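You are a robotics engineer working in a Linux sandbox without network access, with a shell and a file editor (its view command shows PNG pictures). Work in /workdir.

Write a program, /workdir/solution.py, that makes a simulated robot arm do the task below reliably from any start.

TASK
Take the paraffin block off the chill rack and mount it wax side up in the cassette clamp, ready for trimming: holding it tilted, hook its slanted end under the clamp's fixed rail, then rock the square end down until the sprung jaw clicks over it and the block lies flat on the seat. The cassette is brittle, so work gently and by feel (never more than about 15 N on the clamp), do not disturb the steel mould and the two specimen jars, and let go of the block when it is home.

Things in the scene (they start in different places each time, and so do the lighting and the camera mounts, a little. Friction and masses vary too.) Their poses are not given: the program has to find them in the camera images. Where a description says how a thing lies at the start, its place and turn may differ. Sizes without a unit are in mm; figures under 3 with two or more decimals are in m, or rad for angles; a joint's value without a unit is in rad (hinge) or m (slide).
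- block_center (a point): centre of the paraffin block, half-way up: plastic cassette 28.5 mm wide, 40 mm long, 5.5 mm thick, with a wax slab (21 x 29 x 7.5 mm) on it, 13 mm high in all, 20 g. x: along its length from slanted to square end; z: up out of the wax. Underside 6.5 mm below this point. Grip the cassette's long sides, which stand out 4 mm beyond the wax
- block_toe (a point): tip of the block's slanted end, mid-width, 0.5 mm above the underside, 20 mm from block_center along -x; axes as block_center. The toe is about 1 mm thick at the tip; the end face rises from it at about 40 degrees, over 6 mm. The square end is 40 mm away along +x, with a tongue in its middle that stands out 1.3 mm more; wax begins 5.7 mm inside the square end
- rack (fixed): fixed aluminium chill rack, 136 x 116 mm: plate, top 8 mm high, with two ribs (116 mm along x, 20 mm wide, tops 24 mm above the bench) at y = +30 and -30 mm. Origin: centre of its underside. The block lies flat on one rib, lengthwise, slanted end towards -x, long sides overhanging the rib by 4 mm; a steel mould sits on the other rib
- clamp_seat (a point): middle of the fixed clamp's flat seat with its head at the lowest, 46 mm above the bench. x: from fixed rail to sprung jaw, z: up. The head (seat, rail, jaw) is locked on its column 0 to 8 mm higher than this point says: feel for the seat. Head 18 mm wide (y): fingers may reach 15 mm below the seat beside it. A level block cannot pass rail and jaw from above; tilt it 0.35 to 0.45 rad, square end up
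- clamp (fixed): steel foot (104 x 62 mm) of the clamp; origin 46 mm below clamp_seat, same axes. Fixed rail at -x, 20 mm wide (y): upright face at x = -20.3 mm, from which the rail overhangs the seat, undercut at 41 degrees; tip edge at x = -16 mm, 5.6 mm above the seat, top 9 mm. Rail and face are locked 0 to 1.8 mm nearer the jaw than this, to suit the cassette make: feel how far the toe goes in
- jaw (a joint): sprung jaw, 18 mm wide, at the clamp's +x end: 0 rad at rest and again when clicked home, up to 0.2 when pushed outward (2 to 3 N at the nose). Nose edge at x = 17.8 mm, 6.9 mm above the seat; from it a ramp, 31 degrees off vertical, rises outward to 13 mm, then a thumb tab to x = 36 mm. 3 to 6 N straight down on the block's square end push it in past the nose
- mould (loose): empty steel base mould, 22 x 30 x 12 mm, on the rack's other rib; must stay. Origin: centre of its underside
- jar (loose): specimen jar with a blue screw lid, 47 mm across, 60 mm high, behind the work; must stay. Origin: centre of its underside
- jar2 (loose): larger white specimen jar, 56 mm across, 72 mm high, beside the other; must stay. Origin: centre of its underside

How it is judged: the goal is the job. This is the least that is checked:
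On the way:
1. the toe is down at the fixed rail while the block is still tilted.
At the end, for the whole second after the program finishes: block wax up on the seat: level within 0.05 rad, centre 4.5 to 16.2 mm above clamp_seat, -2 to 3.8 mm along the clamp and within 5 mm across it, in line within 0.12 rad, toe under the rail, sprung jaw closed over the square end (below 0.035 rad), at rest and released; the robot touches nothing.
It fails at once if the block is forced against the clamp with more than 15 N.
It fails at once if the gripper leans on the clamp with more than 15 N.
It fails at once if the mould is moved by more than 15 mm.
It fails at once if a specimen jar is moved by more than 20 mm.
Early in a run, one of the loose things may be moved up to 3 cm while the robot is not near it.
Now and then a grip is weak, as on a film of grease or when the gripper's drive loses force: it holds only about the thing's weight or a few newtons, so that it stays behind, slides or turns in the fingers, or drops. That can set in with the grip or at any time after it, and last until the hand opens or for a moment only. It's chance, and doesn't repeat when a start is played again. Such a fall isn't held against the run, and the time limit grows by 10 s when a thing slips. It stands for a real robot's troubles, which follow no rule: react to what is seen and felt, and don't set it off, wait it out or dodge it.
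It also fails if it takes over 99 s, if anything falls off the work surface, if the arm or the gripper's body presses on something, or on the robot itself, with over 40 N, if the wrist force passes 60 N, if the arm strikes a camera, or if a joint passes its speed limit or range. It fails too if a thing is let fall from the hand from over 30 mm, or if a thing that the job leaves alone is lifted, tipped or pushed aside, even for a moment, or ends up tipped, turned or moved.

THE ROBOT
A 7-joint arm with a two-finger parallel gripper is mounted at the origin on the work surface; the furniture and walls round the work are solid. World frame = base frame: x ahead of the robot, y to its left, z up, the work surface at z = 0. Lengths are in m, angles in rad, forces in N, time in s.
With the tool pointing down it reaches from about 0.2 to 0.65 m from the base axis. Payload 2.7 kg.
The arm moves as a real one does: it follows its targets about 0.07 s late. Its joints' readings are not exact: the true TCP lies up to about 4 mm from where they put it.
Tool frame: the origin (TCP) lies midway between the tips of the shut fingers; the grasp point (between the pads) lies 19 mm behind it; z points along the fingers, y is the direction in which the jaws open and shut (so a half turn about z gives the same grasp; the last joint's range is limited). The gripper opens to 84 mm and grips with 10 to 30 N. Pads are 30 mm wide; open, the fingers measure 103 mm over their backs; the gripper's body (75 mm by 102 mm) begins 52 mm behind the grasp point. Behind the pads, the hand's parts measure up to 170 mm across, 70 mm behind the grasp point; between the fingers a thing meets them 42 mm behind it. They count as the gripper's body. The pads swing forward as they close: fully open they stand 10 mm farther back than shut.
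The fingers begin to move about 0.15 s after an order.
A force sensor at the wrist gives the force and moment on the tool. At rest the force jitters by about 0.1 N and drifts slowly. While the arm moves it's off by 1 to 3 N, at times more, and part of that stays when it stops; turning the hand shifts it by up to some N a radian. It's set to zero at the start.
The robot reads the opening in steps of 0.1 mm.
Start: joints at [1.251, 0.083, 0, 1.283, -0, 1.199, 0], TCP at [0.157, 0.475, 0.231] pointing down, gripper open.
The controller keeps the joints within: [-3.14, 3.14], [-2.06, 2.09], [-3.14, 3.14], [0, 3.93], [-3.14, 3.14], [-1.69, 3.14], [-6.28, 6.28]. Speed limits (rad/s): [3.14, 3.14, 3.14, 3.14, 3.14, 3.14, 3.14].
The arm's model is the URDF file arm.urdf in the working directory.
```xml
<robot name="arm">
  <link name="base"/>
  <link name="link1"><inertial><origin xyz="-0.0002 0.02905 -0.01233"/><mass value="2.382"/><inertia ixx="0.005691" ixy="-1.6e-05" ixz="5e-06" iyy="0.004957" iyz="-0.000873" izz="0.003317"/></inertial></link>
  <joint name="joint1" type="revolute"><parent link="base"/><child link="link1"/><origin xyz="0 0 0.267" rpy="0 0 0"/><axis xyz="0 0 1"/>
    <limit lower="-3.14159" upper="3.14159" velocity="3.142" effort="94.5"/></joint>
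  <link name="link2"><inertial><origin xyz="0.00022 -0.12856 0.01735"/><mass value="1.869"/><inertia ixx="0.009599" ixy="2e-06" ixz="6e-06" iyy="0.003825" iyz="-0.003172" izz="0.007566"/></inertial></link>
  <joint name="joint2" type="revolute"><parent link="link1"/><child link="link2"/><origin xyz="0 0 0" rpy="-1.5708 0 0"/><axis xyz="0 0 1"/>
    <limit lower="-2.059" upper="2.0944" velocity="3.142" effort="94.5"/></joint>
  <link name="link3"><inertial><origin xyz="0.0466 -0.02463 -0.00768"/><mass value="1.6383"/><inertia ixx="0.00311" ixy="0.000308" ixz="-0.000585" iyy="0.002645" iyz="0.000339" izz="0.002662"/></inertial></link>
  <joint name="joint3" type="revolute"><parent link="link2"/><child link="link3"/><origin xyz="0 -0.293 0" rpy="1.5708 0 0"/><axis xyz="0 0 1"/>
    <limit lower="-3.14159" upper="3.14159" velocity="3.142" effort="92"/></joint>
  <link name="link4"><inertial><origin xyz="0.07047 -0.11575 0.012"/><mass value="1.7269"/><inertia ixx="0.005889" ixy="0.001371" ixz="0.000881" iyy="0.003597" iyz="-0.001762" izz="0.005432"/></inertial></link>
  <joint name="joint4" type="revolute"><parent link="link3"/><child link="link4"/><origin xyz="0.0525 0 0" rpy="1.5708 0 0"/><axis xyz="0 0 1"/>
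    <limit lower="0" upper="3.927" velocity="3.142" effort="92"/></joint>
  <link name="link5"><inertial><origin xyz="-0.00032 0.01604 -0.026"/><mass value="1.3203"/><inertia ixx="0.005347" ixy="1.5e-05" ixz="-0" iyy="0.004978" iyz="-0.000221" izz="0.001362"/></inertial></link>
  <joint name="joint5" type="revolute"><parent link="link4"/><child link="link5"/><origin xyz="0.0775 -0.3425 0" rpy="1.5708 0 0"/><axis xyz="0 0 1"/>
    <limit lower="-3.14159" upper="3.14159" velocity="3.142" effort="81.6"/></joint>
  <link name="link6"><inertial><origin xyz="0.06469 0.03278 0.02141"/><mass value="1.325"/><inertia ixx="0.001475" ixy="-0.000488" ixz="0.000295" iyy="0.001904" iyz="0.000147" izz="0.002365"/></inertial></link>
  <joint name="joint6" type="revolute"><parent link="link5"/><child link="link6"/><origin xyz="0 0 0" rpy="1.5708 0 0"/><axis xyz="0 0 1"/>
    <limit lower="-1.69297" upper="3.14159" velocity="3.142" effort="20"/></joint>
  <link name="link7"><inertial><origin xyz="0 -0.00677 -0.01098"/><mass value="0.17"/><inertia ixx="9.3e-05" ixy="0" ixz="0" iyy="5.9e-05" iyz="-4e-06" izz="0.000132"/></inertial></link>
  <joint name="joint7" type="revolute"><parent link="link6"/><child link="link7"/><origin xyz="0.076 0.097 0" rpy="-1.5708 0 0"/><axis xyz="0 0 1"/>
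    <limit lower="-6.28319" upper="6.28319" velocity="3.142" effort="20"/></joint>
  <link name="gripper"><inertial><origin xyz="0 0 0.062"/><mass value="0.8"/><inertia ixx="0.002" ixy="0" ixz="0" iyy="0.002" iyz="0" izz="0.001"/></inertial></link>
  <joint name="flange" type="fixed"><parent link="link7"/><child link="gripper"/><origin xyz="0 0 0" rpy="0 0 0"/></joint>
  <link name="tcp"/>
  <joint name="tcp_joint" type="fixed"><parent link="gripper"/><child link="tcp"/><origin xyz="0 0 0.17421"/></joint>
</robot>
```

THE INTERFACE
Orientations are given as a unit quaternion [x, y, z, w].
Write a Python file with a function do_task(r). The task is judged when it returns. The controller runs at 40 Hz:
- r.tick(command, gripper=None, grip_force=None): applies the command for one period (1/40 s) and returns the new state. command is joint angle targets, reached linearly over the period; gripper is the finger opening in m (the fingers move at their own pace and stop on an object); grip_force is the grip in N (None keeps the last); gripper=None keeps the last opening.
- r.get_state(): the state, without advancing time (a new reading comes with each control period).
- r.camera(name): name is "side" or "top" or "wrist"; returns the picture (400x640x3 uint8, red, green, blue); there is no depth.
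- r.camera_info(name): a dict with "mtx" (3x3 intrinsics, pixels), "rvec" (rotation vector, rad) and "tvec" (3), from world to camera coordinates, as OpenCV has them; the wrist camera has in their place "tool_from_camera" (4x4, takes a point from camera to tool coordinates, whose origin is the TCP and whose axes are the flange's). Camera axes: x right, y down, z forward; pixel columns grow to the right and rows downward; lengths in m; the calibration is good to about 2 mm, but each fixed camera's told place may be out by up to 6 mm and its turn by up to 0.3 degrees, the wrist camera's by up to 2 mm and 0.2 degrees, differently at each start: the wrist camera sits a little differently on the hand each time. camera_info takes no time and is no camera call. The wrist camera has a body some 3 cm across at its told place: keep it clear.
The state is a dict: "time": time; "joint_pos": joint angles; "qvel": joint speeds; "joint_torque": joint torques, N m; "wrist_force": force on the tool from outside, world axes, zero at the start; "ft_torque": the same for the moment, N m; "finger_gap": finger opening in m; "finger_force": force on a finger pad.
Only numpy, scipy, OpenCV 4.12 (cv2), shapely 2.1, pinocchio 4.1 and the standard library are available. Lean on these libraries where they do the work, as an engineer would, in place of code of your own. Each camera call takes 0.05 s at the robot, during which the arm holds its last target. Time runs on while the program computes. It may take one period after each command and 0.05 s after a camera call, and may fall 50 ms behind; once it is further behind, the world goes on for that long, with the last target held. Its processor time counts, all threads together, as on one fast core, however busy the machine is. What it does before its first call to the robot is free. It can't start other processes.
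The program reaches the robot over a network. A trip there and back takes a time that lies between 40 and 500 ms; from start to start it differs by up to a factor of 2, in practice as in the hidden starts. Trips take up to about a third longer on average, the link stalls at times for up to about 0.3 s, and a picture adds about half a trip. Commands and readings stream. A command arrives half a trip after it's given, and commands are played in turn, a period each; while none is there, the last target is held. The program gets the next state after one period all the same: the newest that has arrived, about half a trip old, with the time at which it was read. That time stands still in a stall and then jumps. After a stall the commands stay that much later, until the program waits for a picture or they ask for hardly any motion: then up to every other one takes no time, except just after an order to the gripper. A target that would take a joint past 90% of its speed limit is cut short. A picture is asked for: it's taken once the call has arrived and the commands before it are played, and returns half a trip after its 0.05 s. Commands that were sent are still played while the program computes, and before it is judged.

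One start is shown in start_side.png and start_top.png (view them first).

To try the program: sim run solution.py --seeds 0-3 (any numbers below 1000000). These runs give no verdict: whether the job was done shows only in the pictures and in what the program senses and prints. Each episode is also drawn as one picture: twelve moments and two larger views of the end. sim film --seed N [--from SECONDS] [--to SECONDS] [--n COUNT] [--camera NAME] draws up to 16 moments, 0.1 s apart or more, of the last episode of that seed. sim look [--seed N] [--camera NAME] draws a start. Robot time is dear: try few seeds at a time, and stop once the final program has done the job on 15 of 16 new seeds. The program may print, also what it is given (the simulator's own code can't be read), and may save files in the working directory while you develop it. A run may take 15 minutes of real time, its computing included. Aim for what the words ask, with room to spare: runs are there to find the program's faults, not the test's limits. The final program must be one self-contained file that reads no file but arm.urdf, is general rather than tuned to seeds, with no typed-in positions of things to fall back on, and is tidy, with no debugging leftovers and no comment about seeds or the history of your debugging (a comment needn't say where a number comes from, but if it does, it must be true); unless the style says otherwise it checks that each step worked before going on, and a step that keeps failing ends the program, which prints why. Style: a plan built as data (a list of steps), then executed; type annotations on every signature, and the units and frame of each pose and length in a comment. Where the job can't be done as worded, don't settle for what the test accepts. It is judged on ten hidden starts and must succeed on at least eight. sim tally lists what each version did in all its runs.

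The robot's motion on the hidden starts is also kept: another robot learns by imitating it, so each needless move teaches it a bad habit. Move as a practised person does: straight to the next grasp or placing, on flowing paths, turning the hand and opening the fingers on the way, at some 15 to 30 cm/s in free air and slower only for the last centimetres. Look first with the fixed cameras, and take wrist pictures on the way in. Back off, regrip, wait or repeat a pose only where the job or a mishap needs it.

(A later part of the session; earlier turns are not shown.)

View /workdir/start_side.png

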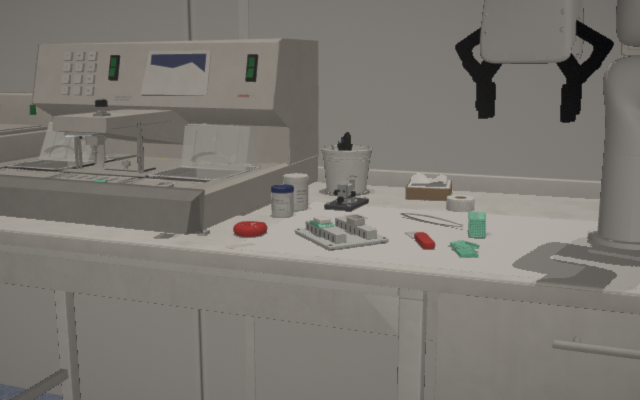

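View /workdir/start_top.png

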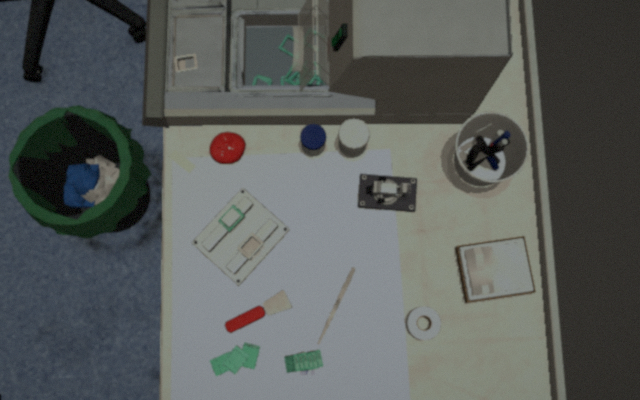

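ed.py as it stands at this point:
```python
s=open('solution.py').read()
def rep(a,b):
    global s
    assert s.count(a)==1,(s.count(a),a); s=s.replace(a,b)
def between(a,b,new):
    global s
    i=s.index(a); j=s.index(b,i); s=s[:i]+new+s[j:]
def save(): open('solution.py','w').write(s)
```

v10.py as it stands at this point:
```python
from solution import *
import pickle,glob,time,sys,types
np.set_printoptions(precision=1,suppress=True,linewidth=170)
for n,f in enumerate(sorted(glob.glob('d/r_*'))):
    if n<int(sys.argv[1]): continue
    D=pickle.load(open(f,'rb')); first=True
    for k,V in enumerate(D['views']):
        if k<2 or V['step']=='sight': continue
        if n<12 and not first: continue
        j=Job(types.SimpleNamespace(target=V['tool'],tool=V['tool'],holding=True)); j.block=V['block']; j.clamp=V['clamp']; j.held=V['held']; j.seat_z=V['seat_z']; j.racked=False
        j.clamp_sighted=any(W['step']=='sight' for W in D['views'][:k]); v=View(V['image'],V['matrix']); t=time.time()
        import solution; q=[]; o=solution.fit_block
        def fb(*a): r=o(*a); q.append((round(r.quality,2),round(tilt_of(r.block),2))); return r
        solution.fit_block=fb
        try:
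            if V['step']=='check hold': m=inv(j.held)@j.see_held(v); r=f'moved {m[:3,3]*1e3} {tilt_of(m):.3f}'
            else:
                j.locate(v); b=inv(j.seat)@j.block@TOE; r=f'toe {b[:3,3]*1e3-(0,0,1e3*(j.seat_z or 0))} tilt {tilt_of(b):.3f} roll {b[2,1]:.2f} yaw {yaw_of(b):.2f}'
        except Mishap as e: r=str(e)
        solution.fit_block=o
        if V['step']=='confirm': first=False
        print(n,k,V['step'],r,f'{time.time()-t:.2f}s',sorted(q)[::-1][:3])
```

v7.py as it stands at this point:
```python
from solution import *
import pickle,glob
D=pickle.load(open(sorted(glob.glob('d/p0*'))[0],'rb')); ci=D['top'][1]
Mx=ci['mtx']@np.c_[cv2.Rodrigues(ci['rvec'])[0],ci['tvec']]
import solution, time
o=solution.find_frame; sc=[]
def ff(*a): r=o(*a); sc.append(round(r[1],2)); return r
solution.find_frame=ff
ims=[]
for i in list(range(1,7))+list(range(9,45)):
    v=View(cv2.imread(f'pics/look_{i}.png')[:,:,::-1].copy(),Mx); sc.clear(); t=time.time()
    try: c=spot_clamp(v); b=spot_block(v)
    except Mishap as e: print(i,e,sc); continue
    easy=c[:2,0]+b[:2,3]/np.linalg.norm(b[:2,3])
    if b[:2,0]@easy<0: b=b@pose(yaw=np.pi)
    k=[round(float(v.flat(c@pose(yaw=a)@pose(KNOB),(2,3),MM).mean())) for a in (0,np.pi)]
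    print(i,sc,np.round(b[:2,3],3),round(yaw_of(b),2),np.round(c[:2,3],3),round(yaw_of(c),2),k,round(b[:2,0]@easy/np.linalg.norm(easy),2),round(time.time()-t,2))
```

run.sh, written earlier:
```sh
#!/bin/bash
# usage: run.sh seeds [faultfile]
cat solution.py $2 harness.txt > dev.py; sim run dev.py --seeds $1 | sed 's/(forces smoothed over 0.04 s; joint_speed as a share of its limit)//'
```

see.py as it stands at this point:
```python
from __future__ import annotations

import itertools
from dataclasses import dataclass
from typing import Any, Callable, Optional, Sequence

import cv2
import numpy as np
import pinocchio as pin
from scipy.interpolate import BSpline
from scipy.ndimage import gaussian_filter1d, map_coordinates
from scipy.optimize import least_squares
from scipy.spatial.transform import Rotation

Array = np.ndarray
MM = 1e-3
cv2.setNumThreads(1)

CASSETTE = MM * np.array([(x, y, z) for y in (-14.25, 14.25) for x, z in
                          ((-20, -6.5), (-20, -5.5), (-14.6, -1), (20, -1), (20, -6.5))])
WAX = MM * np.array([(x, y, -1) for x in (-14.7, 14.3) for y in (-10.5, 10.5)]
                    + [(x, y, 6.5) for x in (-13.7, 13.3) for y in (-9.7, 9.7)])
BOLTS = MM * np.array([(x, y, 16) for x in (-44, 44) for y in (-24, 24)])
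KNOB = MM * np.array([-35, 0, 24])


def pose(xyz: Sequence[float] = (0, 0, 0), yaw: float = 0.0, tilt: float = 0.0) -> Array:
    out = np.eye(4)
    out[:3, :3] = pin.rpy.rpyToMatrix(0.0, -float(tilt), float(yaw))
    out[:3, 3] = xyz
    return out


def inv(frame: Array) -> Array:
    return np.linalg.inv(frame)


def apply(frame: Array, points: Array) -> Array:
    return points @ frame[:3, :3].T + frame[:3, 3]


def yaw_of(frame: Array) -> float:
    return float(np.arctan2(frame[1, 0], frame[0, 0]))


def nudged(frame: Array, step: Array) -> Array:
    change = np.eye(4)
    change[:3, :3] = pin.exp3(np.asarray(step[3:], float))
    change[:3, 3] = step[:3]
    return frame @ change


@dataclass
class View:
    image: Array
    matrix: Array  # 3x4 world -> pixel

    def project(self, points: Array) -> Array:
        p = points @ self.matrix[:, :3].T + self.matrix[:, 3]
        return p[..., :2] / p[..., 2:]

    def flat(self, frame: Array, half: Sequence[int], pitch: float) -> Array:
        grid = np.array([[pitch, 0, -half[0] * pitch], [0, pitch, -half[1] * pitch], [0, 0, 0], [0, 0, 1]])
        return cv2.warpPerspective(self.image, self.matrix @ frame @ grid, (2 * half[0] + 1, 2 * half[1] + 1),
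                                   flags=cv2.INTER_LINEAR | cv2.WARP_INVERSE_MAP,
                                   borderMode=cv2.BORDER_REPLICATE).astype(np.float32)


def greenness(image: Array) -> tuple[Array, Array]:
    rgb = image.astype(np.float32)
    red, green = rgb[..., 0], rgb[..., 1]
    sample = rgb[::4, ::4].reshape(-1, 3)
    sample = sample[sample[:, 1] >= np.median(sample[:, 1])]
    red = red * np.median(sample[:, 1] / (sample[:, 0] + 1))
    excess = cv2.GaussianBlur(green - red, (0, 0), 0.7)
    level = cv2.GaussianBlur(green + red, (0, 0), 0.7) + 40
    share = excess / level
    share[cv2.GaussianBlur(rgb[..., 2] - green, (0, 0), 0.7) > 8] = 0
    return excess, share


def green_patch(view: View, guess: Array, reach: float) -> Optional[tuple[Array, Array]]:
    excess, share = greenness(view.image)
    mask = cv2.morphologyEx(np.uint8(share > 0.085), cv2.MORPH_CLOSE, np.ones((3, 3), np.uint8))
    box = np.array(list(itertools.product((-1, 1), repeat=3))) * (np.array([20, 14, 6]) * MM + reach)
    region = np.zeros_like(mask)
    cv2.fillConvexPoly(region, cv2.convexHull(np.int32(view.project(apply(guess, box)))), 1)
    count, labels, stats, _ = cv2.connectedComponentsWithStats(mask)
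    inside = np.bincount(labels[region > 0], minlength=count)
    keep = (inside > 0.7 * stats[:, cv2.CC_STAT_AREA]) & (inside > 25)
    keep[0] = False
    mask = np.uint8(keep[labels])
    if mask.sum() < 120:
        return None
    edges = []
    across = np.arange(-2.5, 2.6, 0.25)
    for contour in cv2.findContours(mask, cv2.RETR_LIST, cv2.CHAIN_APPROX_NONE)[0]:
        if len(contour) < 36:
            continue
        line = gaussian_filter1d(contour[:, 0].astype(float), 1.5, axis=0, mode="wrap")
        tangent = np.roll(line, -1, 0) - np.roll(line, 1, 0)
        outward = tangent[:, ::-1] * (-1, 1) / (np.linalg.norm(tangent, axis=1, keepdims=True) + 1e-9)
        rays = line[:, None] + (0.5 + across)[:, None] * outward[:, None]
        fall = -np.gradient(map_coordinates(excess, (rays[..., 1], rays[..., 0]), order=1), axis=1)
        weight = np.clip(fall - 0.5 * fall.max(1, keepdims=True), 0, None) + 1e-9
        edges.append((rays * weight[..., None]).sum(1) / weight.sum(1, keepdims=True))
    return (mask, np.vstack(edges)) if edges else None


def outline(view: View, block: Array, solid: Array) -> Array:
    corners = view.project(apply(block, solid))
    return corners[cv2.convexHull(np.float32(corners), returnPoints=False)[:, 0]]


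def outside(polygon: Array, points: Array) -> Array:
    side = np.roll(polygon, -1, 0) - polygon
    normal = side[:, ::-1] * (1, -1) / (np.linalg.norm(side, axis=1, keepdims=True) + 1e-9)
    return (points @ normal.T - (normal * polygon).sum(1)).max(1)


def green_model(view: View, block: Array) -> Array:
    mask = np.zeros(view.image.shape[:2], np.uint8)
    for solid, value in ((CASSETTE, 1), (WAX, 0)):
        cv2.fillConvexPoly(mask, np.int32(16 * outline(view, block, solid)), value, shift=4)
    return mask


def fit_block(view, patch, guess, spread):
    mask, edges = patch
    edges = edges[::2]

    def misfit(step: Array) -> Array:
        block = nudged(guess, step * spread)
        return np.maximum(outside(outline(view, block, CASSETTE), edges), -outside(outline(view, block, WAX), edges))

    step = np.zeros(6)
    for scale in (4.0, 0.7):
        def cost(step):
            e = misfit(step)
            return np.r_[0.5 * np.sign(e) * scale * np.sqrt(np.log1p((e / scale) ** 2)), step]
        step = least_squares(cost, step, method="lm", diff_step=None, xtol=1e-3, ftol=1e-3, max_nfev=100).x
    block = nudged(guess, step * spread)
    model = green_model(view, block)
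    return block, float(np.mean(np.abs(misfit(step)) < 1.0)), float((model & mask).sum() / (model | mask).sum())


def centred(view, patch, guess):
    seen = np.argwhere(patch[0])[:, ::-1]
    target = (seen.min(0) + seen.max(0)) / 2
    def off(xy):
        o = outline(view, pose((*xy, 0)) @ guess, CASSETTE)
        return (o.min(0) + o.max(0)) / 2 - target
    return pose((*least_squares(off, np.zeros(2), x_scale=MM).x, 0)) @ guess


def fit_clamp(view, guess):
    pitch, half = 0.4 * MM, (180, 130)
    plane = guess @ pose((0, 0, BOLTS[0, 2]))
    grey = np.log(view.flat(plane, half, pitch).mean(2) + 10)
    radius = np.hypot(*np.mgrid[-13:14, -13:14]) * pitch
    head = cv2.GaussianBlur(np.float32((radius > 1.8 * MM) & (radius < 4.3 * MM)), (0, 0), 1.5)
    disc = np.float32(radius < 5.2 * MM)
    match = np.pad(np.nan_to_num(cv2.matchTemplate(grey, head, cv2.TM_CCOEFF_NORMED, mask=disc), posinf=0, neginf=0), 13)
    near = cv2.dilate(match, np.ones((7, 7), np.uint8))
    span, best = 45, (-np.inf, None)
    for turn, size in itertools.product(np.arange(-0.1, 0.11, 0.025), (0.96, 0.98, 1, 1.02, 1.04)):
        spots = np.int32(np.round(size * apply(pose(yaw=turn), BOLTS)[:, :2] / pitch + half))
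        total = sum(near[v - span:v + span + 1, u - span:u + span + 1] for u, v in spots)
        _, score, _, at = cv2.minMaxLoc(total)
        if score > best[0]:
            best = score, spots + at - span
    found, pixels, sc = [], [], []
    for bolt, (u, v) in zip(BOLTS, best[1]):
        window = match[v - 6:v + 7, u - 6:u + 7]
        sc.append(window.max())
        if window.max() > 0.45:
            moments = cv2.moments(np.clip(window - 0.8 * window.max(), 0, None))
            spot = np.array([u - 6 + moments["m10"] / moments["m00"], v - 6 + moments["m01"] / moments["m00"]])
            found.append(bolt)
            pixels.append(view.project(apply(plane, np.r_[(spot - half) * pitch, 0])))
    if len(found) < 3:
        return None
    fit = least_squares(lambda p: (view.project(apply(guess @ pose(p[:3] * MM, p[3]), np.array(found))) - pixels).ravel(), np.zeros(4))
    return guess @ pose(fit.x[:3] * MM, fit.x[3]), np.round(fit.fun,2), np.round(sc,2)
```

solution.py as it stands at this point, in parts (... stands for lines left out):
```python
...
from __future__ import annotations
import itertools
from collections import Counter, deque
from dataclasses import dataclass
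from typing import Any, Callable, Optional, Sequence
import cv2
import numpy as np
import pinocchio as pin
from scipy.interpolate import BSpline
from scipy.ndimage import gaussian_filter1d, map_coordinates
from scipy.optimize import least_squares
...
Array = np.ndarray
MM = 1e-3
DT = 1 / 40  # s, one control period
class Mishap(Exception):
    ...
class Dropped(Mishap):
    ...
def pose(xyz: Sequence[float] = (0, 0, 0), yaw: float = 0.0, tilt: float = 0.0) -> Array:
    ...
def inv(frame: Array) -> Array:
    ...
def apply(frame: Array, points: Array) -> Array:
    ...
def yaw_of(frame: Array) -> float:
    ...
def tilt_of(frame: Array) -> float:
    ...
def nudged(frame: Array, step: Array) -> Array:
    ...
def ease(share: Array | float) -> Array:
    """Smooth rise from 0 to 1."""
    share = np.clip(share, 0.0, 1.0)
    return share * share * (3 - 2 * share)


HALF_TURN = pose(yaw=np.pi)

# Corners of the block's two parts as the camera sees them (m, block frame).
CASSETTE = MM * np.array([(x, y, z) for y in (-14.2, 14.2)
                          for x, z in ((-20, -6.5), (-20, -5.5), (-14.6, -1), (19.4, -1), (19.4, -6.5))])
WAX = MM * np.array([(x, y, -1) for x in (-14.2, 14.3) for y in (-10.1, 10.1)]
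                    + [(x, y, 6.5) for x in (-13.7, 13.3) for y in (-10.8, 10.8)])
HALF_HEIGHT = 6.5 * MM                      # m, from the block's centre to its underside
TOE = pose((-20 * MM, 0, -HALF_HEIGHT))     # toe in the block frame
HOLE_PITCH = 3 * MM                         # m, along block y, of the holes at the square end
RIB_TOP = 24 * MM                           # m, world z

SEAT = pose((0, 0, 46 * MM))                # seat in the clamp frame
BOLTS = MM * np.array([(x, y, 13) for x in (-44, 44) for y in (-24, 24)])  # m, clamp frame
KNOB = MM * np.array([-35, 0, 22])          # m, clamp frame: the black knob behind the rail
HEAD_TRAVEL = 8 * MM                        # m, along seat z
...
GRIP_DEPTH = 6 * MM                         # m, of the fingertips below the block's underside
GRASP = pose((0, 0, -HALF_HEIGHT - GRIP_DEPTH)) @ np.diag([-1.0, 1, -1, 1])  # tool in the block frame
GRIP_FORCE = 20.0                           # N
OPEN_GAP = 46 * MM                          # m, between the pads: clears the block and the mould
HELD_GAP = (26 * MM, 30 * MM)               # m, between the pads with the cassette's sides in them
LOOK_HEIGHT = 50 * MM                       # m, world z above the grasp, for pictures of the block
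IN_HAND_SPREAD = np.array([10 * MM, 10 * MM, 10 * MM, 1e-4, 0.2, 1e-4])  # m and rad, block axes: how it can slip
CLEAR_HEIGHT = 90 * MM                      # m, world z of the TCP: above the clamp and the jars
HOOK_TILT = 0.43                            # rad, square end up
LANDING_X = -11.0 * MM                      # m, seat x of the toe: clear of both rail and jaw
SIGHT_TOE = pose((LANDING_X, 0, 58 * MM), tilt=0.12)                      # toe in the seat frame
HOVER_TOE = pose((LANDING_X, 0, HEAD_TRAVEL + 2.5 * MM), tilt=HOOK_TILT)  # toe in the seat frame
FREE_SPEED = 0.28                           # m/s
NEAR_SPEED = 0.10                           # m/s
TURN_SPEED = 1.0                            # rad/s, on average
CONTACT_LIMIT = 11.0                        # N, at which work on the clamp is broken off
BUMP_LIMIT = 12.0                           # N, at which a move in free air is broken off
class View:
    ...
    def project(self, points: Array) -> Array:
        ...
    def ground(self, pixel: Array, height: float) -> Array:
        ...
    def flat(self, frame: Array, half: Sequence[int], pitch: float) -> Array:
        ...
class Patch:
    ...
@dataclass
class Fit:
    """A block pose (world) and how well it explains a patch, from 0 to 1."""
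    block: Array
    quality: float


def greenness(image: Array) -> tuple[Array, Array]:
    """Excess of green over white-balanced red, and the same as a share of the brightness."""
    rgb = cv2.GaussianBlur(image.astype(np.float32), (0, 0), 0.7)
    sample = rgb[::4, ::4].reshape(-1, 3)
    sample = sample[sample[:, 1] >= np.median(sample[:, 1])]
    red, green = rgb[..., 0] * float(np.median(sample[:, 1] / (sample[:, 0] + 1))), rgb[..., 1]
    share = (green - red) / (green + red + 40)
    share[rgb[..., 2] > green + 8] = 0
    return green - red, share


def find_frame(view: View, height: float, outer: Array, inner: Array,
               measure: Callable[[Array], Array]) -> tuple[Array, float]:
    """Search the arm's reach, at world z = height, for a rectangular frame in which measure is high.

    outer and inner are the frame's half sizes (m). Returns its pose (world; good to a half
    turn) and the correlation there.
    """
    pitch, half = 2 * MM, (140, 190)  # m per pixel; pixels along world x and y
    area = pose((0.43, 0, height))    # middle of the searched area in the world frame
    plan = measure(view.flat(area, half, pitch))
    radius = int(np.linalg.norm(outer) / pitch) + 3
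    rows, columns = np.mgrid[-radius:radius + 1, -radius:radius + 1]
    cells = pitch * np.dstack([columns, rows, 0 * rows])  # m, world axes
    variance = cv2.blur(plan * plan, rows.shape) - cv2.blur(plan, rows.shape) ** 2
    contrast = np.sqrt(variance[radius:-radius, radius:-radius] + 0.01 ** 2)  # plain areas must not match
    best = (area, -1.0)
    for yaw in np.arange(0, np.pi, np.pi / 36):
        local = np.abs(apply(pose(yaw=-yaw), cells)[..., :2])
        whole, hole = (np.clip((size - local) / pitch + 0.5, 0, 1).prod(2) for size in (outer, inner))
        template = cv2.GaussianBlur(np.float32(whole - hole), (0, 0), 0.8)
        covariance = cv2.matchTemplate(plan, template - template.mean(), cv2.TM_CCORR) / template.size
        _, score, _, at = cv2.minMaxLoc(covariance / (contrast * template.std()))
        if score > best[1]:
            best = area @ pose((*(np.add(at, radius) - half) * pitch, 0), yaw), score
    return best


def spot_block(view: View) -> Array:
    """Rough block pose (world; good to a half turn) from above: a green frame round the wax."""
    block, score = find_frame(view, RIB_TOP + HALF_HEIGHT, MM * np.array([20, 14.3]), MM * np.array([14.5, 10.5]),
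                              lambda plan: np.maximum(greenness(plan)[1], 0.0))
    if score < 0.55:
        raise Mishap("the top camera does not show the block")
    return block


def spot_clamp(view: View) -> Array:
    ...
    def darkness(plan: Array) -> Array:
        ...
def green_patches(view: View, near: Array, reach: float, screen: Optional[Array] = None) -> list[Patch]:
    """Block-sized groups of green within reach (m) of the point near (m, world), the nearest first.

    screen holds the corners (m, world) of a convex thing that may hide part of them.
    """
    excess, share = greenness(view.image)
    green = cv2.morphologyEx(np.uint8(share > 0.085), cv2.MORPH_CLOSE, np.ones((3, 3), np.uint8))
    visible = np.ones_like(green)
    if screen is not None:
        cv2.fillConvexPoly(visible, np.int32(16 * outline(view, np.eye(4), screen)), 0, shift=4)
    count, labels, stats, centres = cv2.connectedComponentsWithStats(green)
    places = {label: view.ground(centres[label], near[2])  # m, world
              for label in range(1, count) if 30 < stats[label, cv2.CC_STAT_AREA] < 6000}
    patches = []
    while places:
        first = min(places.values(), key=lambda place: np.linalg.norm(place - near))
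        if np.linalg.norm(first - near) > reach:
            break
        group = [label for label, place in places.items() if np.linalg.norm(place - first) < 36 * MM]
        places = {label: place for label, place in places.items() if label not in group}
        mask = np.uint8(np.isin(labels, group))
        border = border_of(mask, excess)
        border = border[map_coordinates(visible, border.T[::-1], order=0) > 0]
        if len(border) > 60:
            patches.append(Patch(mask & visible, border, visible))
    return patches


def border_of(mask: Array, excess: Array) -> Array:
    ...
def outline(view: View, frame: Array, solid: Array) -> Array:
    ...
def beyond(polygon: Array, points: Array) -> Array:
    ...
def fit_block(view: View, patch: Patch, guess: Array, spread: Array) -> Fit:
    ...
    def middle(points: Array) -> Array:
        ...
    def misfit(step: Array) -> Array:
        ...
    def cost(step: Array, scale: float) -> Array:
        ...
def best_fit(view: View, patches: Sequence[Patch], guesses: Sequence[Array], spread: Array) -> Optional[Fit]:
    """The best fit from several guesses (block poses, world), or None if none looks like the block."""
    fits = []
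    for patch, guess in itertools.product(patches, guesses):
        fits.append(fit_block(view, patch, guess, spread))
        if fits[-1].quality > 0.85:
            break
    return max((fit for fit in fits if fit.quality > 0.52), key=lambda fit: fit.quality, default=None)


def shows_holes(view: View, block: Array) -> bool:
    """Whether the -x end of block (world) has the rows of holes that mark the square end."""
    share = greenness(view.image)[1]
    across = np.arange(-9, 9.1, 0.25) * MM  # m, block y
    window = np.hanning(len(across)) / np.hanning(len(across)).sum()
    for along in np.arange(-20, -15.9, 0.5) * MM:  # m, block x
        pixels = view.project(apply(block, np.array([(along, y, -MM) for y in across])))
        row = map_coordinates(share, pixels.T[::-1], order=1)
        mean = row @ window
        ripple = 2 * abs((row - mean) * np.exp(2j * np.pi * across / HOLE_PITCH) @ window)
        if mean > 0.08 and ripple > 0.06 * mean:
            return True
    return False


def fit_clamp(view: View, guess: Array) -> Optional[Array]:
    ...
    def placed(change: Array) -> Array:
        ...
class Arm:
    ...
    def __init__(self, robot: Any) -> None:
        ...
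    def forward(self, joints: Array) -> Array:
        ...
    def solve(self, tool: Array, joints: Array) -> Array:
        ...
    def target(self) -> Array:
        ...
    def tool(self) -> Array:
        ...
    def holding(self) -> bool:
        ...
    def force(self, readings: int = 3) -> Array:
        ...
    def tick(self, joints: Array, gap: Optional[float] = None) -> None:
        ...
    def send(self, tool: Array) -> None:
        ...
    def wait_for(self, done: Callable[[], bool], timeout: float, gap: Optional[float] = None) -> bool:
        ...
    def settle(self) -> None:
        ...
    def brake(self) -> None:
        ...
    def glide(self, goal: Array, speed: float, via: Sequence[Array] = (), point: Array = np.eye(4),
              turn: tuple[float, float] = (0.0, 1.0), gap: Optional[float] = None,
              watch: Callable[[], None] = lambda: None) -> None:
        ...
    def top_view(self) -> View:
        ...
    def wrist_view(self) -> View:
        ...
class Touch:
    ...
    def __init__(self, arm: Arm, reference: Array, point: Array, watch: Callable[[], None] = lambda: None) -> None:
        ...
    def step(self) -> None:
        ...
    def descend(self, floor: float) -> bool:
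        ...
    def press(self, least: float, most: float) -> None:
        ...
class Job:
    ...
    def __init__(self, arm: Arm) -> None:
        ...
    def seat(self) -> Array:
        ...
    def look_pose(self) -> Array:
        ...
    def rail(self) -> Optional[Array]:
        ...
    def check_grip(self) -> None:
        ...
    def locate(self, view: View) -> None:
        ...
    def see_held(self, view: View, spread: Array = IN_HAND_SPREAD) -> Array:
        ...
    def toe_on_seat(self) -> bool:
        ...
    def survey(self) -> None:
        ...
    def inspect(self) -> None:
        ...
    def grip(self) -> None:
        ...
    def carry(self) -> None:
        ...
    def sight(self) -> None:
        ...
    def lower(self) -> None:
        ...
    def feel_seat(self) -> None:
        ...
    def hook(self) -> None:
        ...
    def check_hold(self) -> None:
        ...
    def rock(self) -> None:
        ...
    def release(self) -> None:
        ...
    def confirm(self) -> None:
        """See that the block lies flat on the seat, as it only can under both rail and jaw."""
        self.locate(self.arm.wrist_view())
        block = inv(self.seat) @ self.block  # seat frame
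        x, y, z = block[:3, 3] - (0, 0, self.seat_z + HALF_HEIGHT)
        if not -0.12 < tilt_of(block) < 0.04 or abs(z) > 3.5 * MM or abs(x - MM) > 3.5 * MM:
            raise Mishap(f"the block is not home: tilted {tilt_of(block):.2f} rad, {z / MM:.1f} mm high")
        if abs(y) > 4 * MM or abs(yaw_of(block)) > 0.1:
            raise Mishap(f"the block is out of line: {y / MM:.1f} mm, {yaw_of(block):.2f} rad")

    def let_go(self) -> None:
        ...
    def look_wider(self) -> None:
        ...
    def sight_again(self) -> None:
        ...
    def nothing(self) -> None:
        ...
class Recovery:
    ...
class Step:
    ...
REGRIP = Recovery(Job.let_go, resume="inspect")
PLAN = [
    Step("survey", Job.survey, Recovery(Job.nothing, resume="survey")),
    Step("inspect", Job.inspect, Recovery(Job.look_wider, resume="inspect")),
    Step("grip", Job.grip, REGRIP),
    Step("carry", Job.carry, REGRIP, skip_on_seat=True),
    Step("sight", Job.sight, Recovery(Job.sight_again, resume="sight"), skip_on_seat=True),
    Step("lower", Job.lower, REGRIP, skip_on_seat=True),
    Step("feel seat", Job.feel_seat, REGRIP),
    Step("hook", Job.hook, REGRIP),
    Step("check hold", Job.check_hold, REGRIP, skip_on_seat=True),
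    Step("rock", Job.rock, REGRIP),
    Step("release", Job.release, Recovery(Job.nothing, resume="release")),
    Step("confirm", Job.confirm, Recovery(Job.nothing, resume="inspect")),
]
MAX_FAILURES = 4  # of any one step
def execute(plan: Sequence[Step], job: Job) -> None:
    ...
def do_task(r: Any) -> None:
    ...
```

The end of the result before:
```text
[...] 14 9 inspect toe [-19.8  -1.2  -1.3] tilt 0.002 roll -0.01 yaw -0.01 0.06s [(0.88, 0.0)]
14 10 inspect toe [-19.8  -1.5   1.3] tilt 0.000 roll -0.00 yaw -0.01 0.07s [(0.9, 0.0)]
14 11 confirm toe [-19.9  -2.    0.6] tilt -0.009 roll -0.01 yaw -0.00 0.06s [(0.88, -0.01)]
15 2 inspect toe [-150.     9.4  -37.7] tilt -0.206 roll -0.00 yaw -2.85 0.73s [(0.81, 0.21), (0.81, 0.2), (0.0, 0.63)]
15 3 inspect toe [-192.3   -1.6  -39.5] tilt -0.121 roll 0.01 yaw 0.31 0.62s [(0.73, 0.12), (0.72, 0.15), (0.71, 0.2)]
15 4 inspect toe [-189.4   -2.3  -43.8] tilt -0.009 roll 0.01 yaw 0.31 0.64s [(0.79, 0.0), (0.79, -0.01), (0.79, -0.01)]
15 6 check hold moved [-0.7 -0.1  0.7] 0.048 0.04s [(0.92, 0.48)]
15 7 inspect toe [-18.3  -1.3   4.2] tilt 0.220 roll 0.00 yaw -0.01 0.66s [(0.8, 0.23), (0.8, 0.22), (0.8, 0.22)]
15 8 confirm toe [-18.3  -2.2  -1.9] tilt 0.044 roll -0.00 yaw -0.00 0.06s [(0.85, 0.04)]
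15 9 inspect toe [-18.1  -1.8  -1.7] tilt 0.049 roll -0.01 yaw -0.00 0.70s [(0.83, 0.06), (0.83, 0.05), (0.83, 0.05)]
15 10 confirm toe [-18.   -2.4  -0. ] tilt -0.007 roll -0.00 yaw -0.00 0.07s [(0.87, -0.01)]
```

```bash
cd /workdir; cat > v11.py <<'E'
from solution import *
import pickle,glob,types
np.set_printoptions(precision=2,suppress=True,linewidth=170)
fs=sorted(glob.glob('d/r_*')); ims=[]
for n,k in ((12,4),(13,3),(14,7),(15,7),(15,8),(9,3)):
    V=pickle.load(open(fs[n],'rb'))['views'][k]
    j=Job(types.SimpleNamespace(target=V['tool'],tool=V['tool'],holding=True)); j.block=V['block']; j.clamp=V['clamp']; j.seat_z=V['seat_z']; j.racked=False; j.clamp_sighted=True
    v=View(V['image'],V['matrix']); j.locate(v); B=j.block; p=green_patches(v,B[:3,3],.1,j.rail)[0]
    c=v.project(B[:3,3]).astype(int); x0,y0=c-(37,37); K=8
    im=cv2.resize(cv2.convertScaleAbs(v.image[y0:y0+75,x0:x0+75,::-1],alpha=1.4),None,fx=K,fy=K,interpolation=cv2.INTER_CUBIC); ff=lambda q:np.int32((q-(x0,y0)+.5)*K)
    for s in (CASSETTE,WAX): cv2.polylines(im,[ff(outline(v,B,s))],True,(0,0,255),1)
    for q in ff(p.border): cv2.circle(im,tuple(map(int,q)),1,(255,0,0),-1)
    ims.append(im)
cv2.imwrite('m0.png',np.vstack([np.hstack(ims[:3]),np.hstack(ims[3:])]))
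E
python3 v11.py
```

View /workdir/m0.png

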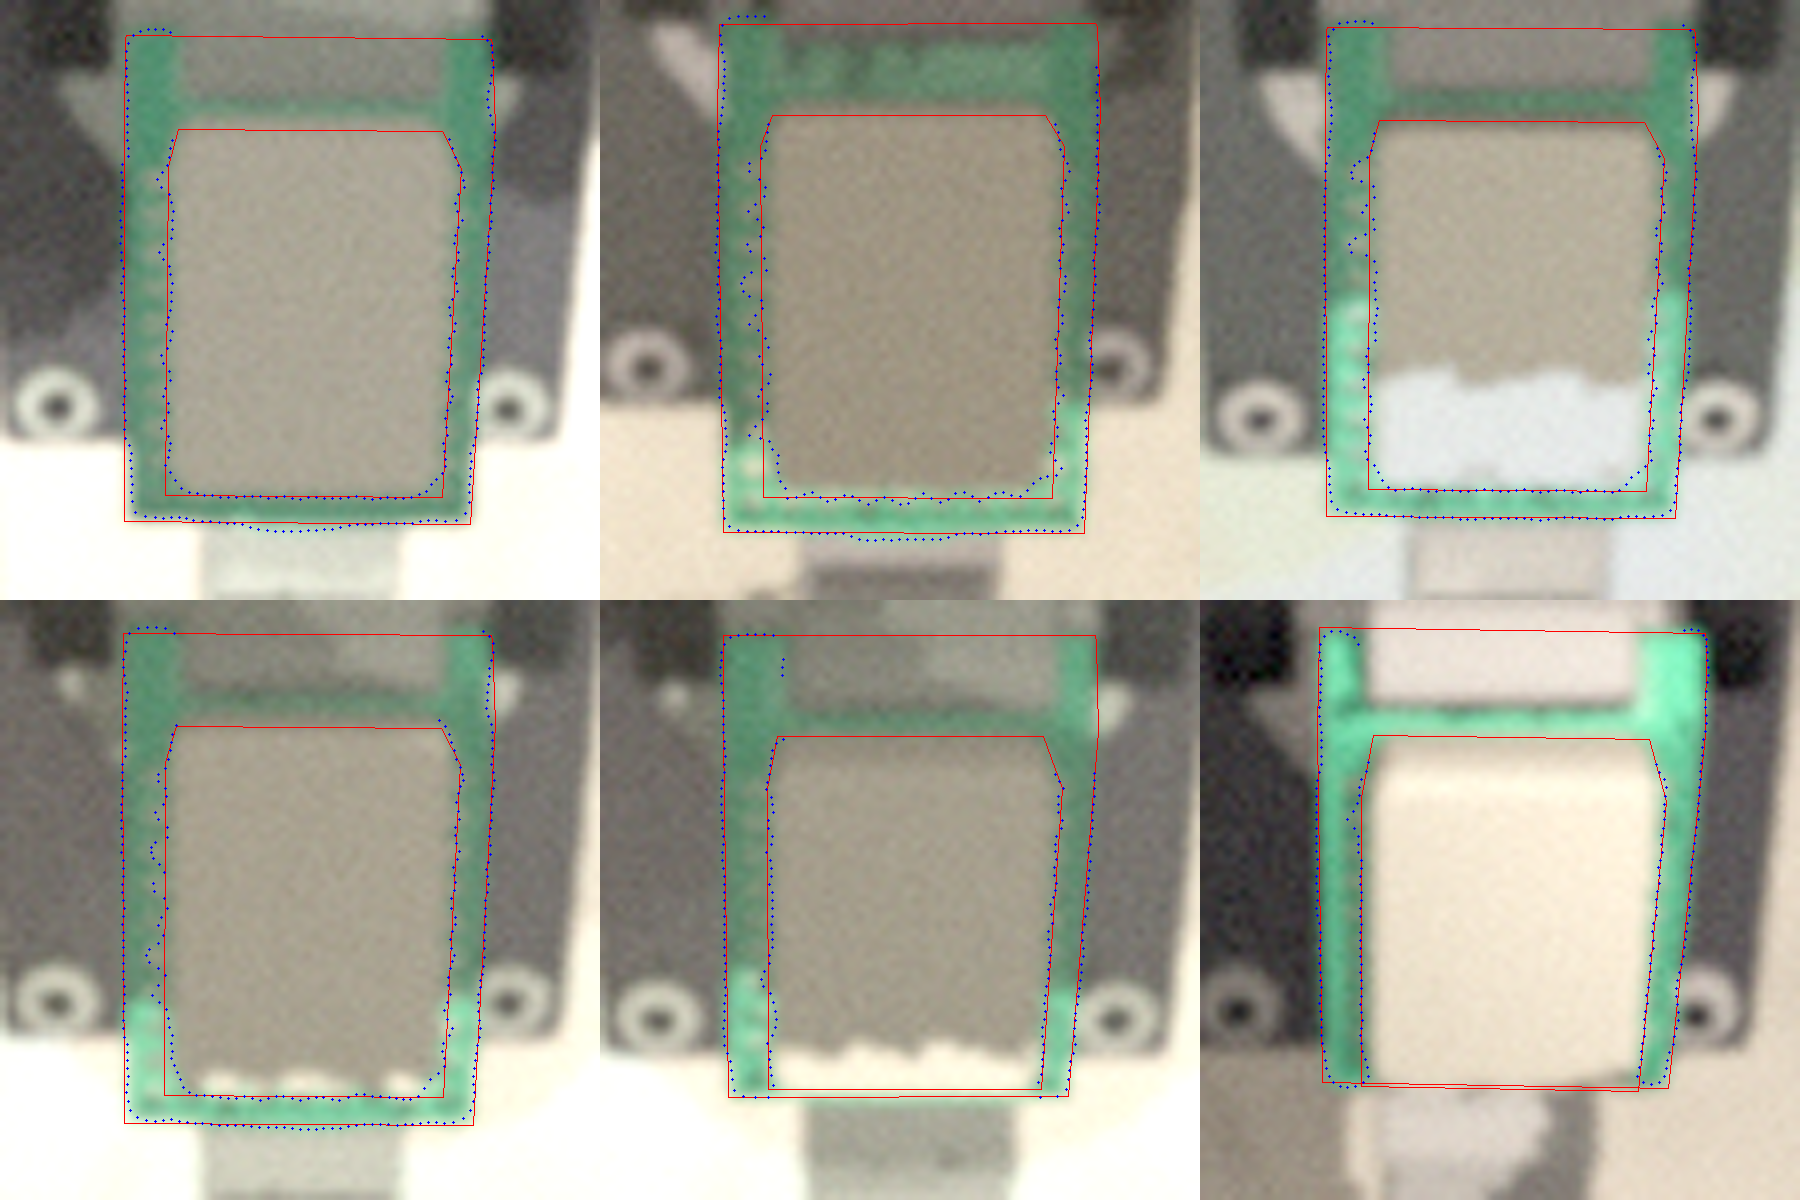

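```bash
cd /workdir; cat > v12.py <<'E'
from solution import *
import solution,pickle,glob,types,sys
np.set_printoptions(precision=2,suppress=True,linewidth=170)
gam=float(sys.argv[1]); g0=greenness
def g1(im): return g0(255*(im/255.)**gam)[0],g0(im)[1]
solution.greenness=g1
fs=sorted(glob.glob('d/r_*')); S=[]
TIL=[(12,4),(13,3),(14,7),(15,7)]
for n in range(4,16):
    Vs=pickle.load(open(fs[n],'rb'))['views']; c1=True
    for k,V in enumerate(Vs):
        kind='rack' if k==1 else 'hand' if V['step']=='sight' else 'tilt' if (n,k) in TIL else 'home' if V['step']=='confirm' and n<12 and c1 else None
        if not kind: continue
        if kind=='home': c1=False
        j=Job(types.SimpleNamespace(target=V['tool'],tool=V['tool'],holding=True)); j.block=V['block']; j.held=V['held']; j.clamp=V['clamp']; j.seat_z=V['seat_z']; j.racked=kind=='rack'; j.clamp_sighted=kind in('tilt','home')
        if (n,k)==(13,3): j.seat_z=2.0e-3
        v=View(V['image'],V['matrix'])
        if kind=='hand': B=V['tool']@j.see_held(v)
        else: j.locate(v); B=j.block
        p=green_patches(v,B[:3,3],.1,j.rail)[0]
        T=B@TOE; T=pose(T[:3,3],yaw_of(T),tilt_of(V['tool']@inv(GRASP)) if kind=='hand' else .28 if kind=='tilt' else 0)
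        if kind in('tilt','home'): T[2,3]=j.seat[2,3]+j.seat_z
        S.append((kind,v,p,T,n))
def model(m):
    c=MM*np.array([(x,y,z) for y in (-m[0],m[0]) for x,z in ((-20,-6.5),(-20,-5.5),(-14.6,-1),(m[1],-1),(m[1],-6.5))])
    w=MM*np.array([(x,y,-1) for x in (m[2],14.3) for y in (-m[3],m[3])]+[(x,y,6.5) for x in (-13.7,m[5]) for y in (-m[4],m[4])])
    return c,w
def poses(x):
    for i,(k,v,p,T,n) in enumerate(S):
        d=x[6+4*i:10+4*i]; yield pose((0,0,d[3]*MM*(k in('rack','hand'))))@pose(T[:3,3],yaw_of(T))@pose((d[0]*MM,d[1]*MM,0),d[2]*.01,tilt_of(T)+d[3]*.01*(k=='tilt'))@inv(TOE)
def res(x):
    c,w=model(x[:6]); o=[]
    for (k,v,p,T,n),b in zip(S,poses(x)): o.append(np.maximum(beyond(outline(v,b,c),p.border),-beyond(outline(v,b,w),p.border)))
    return np.concatenate(o)
from scipy.sparse import lil_matrix
N=sum(len(s[2].border) for s in S); A=lil_matrix((N,6+4*len(S))); A[:,:6]=1; r=0
for i,s in enumerate(S): A[r:r+len(s[2].border),6+4*i:10+4*i]=1; r+=len(s[2].border)
s=least_squares(res,np.r_[14.2,19.4,-14.2,10.1,10.8,13.3,np.zeros(4*len(S))],loss='cauchy',f_scale=.5,jac_sparsity=A,max_nfev=60); print(gam,s.x[:6],np.median(abs(s.fun)).round(3))
solution.CASSETTE,solution.WAX=model(s.x[:6]); R={}
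for (k,v,p,T,n),b in zip(S,poses(s.x)):
    F=fit_block(v,p,b,np.array([.02,.02,.03,.1,.2,.5])).block; R.setdefault(k,[]).append((100*tilt_of(b),100*(tilt_of(F)-tilt_of(b)),1e3*((F@TOE)[2,3]-(b@TOE)[2,3]),1e3*(inv(b)@F)[1,3],1e3*((b@TOE)[2,3]-T[2,3])))
for k in R: print(k,np.mean(R[k],0),np.std(R[k],0))
print(np.array(R['tilt']).T)
E
for g in 1 1.6 2.2; do python3 v12.py $g > o$g.txt & done; wait; cat o1.txt o1.6.txt o2.2.txt
```

```text
1.0 [ 14.29  19.49 -14.29  10.31  10.71  13.55] 0.21
rack [ 0.   -0.37 -0.03 -0.   -0.01] [0.   1.06 0.23 0.01 0.02]
hand [12.    0.16 -0.17  0.02 -0.01] [0.   1.33 0.06 0.03 0.07]
home [ 0.   -2.82  1.07 -0.06  0.  ] [0.   1.44 1.31 0.09 0.  ]
tilt [28.   -1.9   2.74 -0.15  0.  ] [0.01 4.94 0.42 0.05 0.  ]
[[28.02 28.   28.   28.  ]
 [-5.39  6.62 -4.35 -4.48]
 [ 2.48  2.19  3.2   3.09]
 [-0.1  -0.24 -0.15 -0.12]
 [ 0.    0.    0.    0.  ]]
1.6 [ 14.29  20.04 -14.2   10.36  10.67  14.08] 0.178
rack [ 0.   -0.94  0.    0.01 -0.05] [0.   0.74 0.17 0.01 0.02]
hand [12.   -0.28  0.06  0.01  0.  ] [0.   0.95 0.04 0.02 0.06]
home [ 0.   -3.11  0.55 -0.01  0.  ] [0.   1.62 1.17 0.08 0.  ]
tilt [28.05 -1.17  1.75 -0.09 -0.  ] [0.01 4.35 0.45 0.04 0.  ]
[[28.03 28.07 28.06 28.04]
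 [-3.98  6.36 -3.47 -3.6 ]
 [ 1.43  1.18  2.16  2.22]
 [-0.05 -0.15 -0.09 -0.08]
 [ 0.    0.    0.   -0.  ]]
2.2 [ 14.31  20.39 -14.11  10.34  10.62  14.49] 0.179
rack [ 0.   -0.95 -0.15  0.02 -0.07] [0.   0.56 0.15 0.02 0.02]
hand [12.   -0.4   0.23 -0.01  0.02] [0.   0.68 0.12 0.03 0.05]
home [ 0.   -2.35 -0.11  0.03  0.  ] [0.   1.   0.85 0.06 0.  ]
tilt [28.07  0.67  0.76 -0.05  0.  ] [0.03 3.96 0.51 0.02 0.  ]
[[28.01 28.1  28.08 28.08]
 [-0.91  7.49 -1.81 -2.09]
 [ 0.43  0.11  1.12  1.37]
 [-0.02 -0.08 -0.05 -0.06]
 [ 0.    0.    0.    0.  ]]
```

```bash
cd /workdir; sed -i "s/jac_sparsity=A,max_nfev=60/max_nfev=14/" v12.py; for g in 1.8 2.2; do OMP_NUM_THREADS=2 python3 v12.py $g > o$g.txt & done; wait; cat o1.8.txt o2.2.txt
```

```text
1.8 [ 14.28  19.8  -14.18  10.36  10.63  14.56] 0.164
rack [ 0.    0.01  0.09 -0.02 -0.13] [0.   0.67 0.19 0.02 0.19]
hand [12.    0.43 -0.1   0.01  0.24] [0.   0.86 0.15 0.01 0.23]
home [ 0.   -1.99  0.38 -0.01  0.  ] [0.   1.58 1.08 0.07 0.  ]
tilt [33.2   0.48  0.33 -0.02  0.  ] [4.17 1.94 0.39 0.02 0.  ]
[[27.77 39.51 32.67 32.86]
 [ 3.68  0.36 -0.89 -1.25]
 [ 0.03 -0.13  0.71  0.74]
 [-0.01  0.01 -0.04 -0.04]
 [ 0.    0.    0.   -0.  ]]
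2.2 [ 14.26  19.89 -14.15  10.33  10.57  14.48] 0.169
rack [ 0.    0.11  0.04 -0.02  0.1 ] [0.   0.56 0.16 0.02 0.21]
hand [12.    0.48 -0.13  0.01  0.59] [0.   0.7  0.12 0.01 0.29]
home [ 0.   -1.34  0.25 -0.01  0.  ] [0.   0.98 0.85 0.06 0.  ]
tilt [34.08 -0.74  0.54 -0.01  0.  ] [3.3  0.78 0.45 0.03 0.  ]
[[31.76 39.76 32.   32.8 ]
 [-0.19  0.16 -1.08 -1.85]
 [ 0.27 -0.06  0.87  1.07]
 [-0.01  0.01  0.01 -0.05]
 [ 0.    0.    0.   -0.  ]]
```

```bash
cd /workdir; python3 - <<'E'
from ed import *
between("CASSETTE = MM","HALF_HEIGHT =",'''CASSETTE = MM * np.array([(x, y, z) for y in (-14.25, 14.25)
                          for x, z in ((-20, -6.5), (-20, -5.5), (-14.6, -1), (19.9, -1), (19.9, -6.5))])
WAX = MM * np.array([(x, y, -1) for x in (-14.15, 14.4) for y in (-10.35, 10.35)]
                    + [(x, y, 6.5) for x in (-13.7, 14.4) for y in (-10.55, 10.55)])
''')
between("def greenness","def find_frame",'''def balanced(image: Array) -> tuple[Array, Array, Array]:
    """Smoothed red, green and blue planes, the red scaled so that pale things have as much as of green."""
    red, green, blue = cv2.split(cv2.GaussianBlur(image.astype(np.float32), (0, 0), 0.7))
    sample_red, sample_green = red[::4, ::4], green[::4, ::4]
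    pale = sample_green >= np.median(sample_green)
    return red * float(np.median(sample_green[pale] / (sample_red[pale] + 1))), green, blue


def greenness(image: Array) -> Array:
    """How green each pixel is, in light or in shadow: about 0.25 on the cassette and 0 on grey."""
    red, green, blue = balanced(image)
    return (green - red) / (green + red + 40) * (blue < green + 8)


def green_excess(image: Array) -> Array:
    """Green less red in linear light, in which a blurred edge keeps its place whatever lies behind it."""
    red, green, _ = balanced(cv2.LUT(image, np.float32(255 * np.linspace(0, 1, 256) ** 2.2)))
    return green - red


''')
rep("np.maximum(greenness(plan)[1], 0.0)","np.maximum(greenness(plan), 0.0)")
rep('''    excess, share = greenness(view.image)
    green = cv2.morphologyEx(np.uint8(share > 0.085)''','''    excess = green_excess(view.image)
    green = cv2.morphologyEx(np.uint8(greenness(view.image) > 0.085)''')
rep("    share = greenness(view.image)[1]\n","    green = greenness(view.image)\n")
rep("map_coordinates(share,","map_coordinates(green,")
rep("-0.12 < tilt_of(block) < 0.04","-0.12 < tilt_of(block) < 0.035")
rep("fits[-1].quality > 0.85","fits[-1].quality > 0.82")
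save()
E
python3 v10.py 8; python3 v7.py | awk '{print $2,$3}' | sort | head -3
t(){ (cat fault.txt; echo "FAULT=make_fault($2)") > f.txt; echo "== $2"; ./run.sh $1 f.txt | grep -v drawn; }
t 17 "'rock',1.3,0.0292"; t 18 "'lower',0.6,0.0295,0.5"; t 19 "'hook',0.5,0.0292,0.5"
```

```text
8 3 confirm toe [-18.1  -0.4  -0.8] tilt 0.004 roll -0.01 yaw -0.00 0.05s [(0.91, 0.0)]
9 3 confirm toe [-19.6  -0.1   1.8] tilt -0.033 roll 0.03 yaw -0.00 0.06s [(0.85, -0.03)]
10 3 confirm toe [-18.7   0.    0.5] tilt -0.004 roll -0.00 yaw -0.01 0.05s [(0.92, -0.0)]
11 3 confirm toe [-17.7  -0.3   0.7] tilt -0.017 roll -0.02 yaw -0.00 0.04s [(0.91, -0.02)]
12 3 check hold moved [ 0.3  0.1 -0.6] 0.013 0.04s [(0.91, 0.44)]
12 4 inspect toe [-17.8  -1.2   0.7] tilt 0.299 roll -0.01 yaw -0.01 0.06s [(0.85, 0.3)]
12 5 confirm toe [-18.4  -1.9  -0.7] tilt 0.109 roll -0.02 yaw -0.00 0.05s [(0.91, 0.11)]
12 6 inspect toe [-18.5  -1.6  -0.2] tilt 0.093 roll -0.01 yaw 0.00 0.06s [(0.87, 0.09)]
12 7 confirm toe [-17.7  -1.9  -0.4] tilt -0.005 roll -0.01 yaw -0.01 0.05s [(0.94, -0.01)]
13 3 inspect toe [-14.   -1.    2.5] tilt 0.389 roll -0.00 yaw 0.00 0.06s [(0.86, 0.39)]
13 4 confirm toe [-18.4  -1.2  -0.9] tilt -0.010 roll -0.01 yaw -0.00 0.05s [(0.89, -0.01)]
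14 3 inspect toe [ 45.6 -93.8 -41.8] tilt 0.037 roll -0.14 yaw 1.39 0.42s [(0.71, 0.04), (0.5, -0.16), (0.49, 0.86)]
14 4 inspect toe [ 48.9 -93.5 -45.3] tilt -0.004 roll -0.00 yaw 1.38 0.05s [(0.82, -0.0)]
14 6 check hold moved [ 0.3 -0.  -0.3] 0.015 0.04s [(0.91, 0.44)]
14 7 inspect toe [-19.6  -1.    1.3] tilt 0.295 roll -0.00 yaw -0.01 0.05s [(0.86, 0.3)]
14 8 confirm toe [-19.8  -1.7  -1.5] tilt -0.012 roll 0.00 yaw -0.00 0.04s [(0.9, -0.01)]
14 9 inspect toe [-19.5  -1.2  -1.8] tilt 0.003 roll -0.00 yaw -0.00 0.04s [(0.9, 0.0)]
14 10 inspect toe [-19.7  -1.6   1.1] tilt -0.009 roll -0.01 yaw -0.00 0.04s [(0.89, -0.01)]
14 11 confirm toe [-19.7  -1.9   0.1] tilt -0.006 roll -0.00 yaw -0.00 0.04s [(0.9, -0.01)]
15 2 inspect toe [-151.1    9.3  -40.4] tilt -0.050 roll -0.00 yaw -2.83 0.53s [(0.82, 0.05), (0.82, 0.05), (0.0, 0.33)]
15 3 inspect toe [-191.8   -1.3  -37.4] tilt -0.160 roll 0.01 yaw 0.30 0.48s [(0.71, 0.16), (0.7, 0.22), (0.5, 0.13)]
15 4 inspect toe [-190.3   -2.7  -41.8] tilt -0.029 roll 0.01 yaw 0.32 0.45s [(0.8, -0.03), (0.8, -0.03), (0.8, -0.03)]
15 6 check hold moved [-0.2  0.   0.2] 0.023 0.04s [(0.89, 0.45)]
15 7 inspect toe [-17.5  -1.3   1.4] tilt 0.301 roll 0.00 yaw -0.01 0.55s [(0.79, 0.3), (0.78, 0.29), (0.78, 0.29)]
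15 8 confirm toe [-18.3  -2.1  -1.9] tilt 0.036 roll -0.00 yaw -0.00 0.05s [(0.87, 0.04)]
15 9 inspect toe [-18.   -1.8  -1.9] tilt 0.054 roll -0.00 yaw 0.00 0.27s [(0.83, 0.05), (0.82, 0.04), (0.82, 0.04)]
15 10 confirm toe [-17.9  -2.4  -0.1] tilt -0.009 roll -0.00 yaw -0.00 0.07s [(0.85, -0.01)]
[0.73, 0.88]
[0.74, 0.83]
[0.74, 0.87]
== 'rock',1.3,0.0292
seed 17: ran (28.29 s, 0.17 s of it while the program computed)
  peaks : {'wrist_N': 7.3, 'joint_speed': 0.73}
  printed:
    0.0 survey  | 3.5 inspect [569.92  85.52  32.27] yaw -1.18 tilt 0.00 on_seat False
    5.1 grip  | 6.6 carry  | 7.3 sight clamp [ 500.58 -145.41    2.62] -1.48 held [-0.02 -0.89  0.1 ] -0.000
    8.7 lower  | 10.3 feel seat [-10.93   0.06   8.83] | 12.4 hook [-18.1   -0.11   8.28] | 13.0 s, check hold: the wrist camera does not show the block in the fingers
    15.1 inspect [ 499.53 -144.39   66.22] yaw -1.49 tilt 0.29 on_seat True
    16.7 grip  | 18.3 s, feel seat: the seat was not felt
    20.2 inspect [ 500.21 -144.34   65.89] yaw -1.49 tilt 0.29 on_seat True
    21.8 grip  | 22.3 feel seat [-18.35   0.07   5.21] | 22.8 hook [-18.72   0.13   5.3 ] | [FAULT rock+1.3] 24.8 rock [-20.08  -0.     5.02]
    26.2 release  | 26.8 confirm [ 1.82 -0.17  0.59] tilt -0.037 yaw -0.004
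    The block is mounted.
    /workdir/d/r_1799222997.571.pkl
1 run
== 'lower',0.6,0.0295,0.5
seed 18: ran (11.79 s, 0.23 s of it while the program computed)
  peaks : {'wrist_N': 2.6, 'joint_speed': 0.42}
  printed:
    0.0 survey  | 3.0 inspect [518.3  138.11  33.49] yaw -0.99 tilt 0.00 on_seat False
    4.4 grip  | 6.0 carry  | 6.4 s, sight: the wrist camera does not show the clamp's bolts
    7.7 s, sight: the wrist camera does not show the clamp's bolts
    9.0 s, sight: the wrist camera does not show the clamp's bolts
    10.4 s, sight: the wrist camera does not show the clamp's bolts
    Stopped: 'sight' keeps failing: the wrist camera does not show the clamp's bolts
    /workdir/d/r_1799223037.096.pkl
1 run
== 'hook',0.5,0.0292,0.5
seed 19: ran (23.12 s, 0.13 s of it while the program computed)
  peaks : {'wrist_N': 9.15, 'joint_speed': 0.69}
  printed:
    0.0 survey  | 3.0 inspect [477.64 128.79  31.83] yaw -1.53 tilt -0.00 on_seat False
    4.4 grip  | 5.9 carry  | 6.3 sight clamp [ 491.93 -104.03    2.18] -1.54 held [ 0.32 -1.37 -1.  ] -0.000
    7.7 lower  | 10.5 feel seat [-10.97   0.01   3.17] | [FAULT hook+0.5] 12.3 hook [-17.48  -0.02   3.21] | 12.7 s, check hold: the block moved in the fingers: 3.6 mm, -0.15 rad
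    14.5 inspect [ 491.02 -103.25   63.41] yaw -1.56 tilt 0.29 on_seat True
    16.1 grip  | 17.7 feel seat [-18.14   0.22   3.31] | 18.1 hook [-18.43   0.16   3.4 ] | 20.0 rock [-18.92   0.19   3.83]
    21.3 release  | 21.7 confirm [ 1.98 -0.2   0.11] tilt -0.025 yaw -0.005
    The block is mounted.
    /workdir/d/r_1799223089.732.pkl
1 run
```

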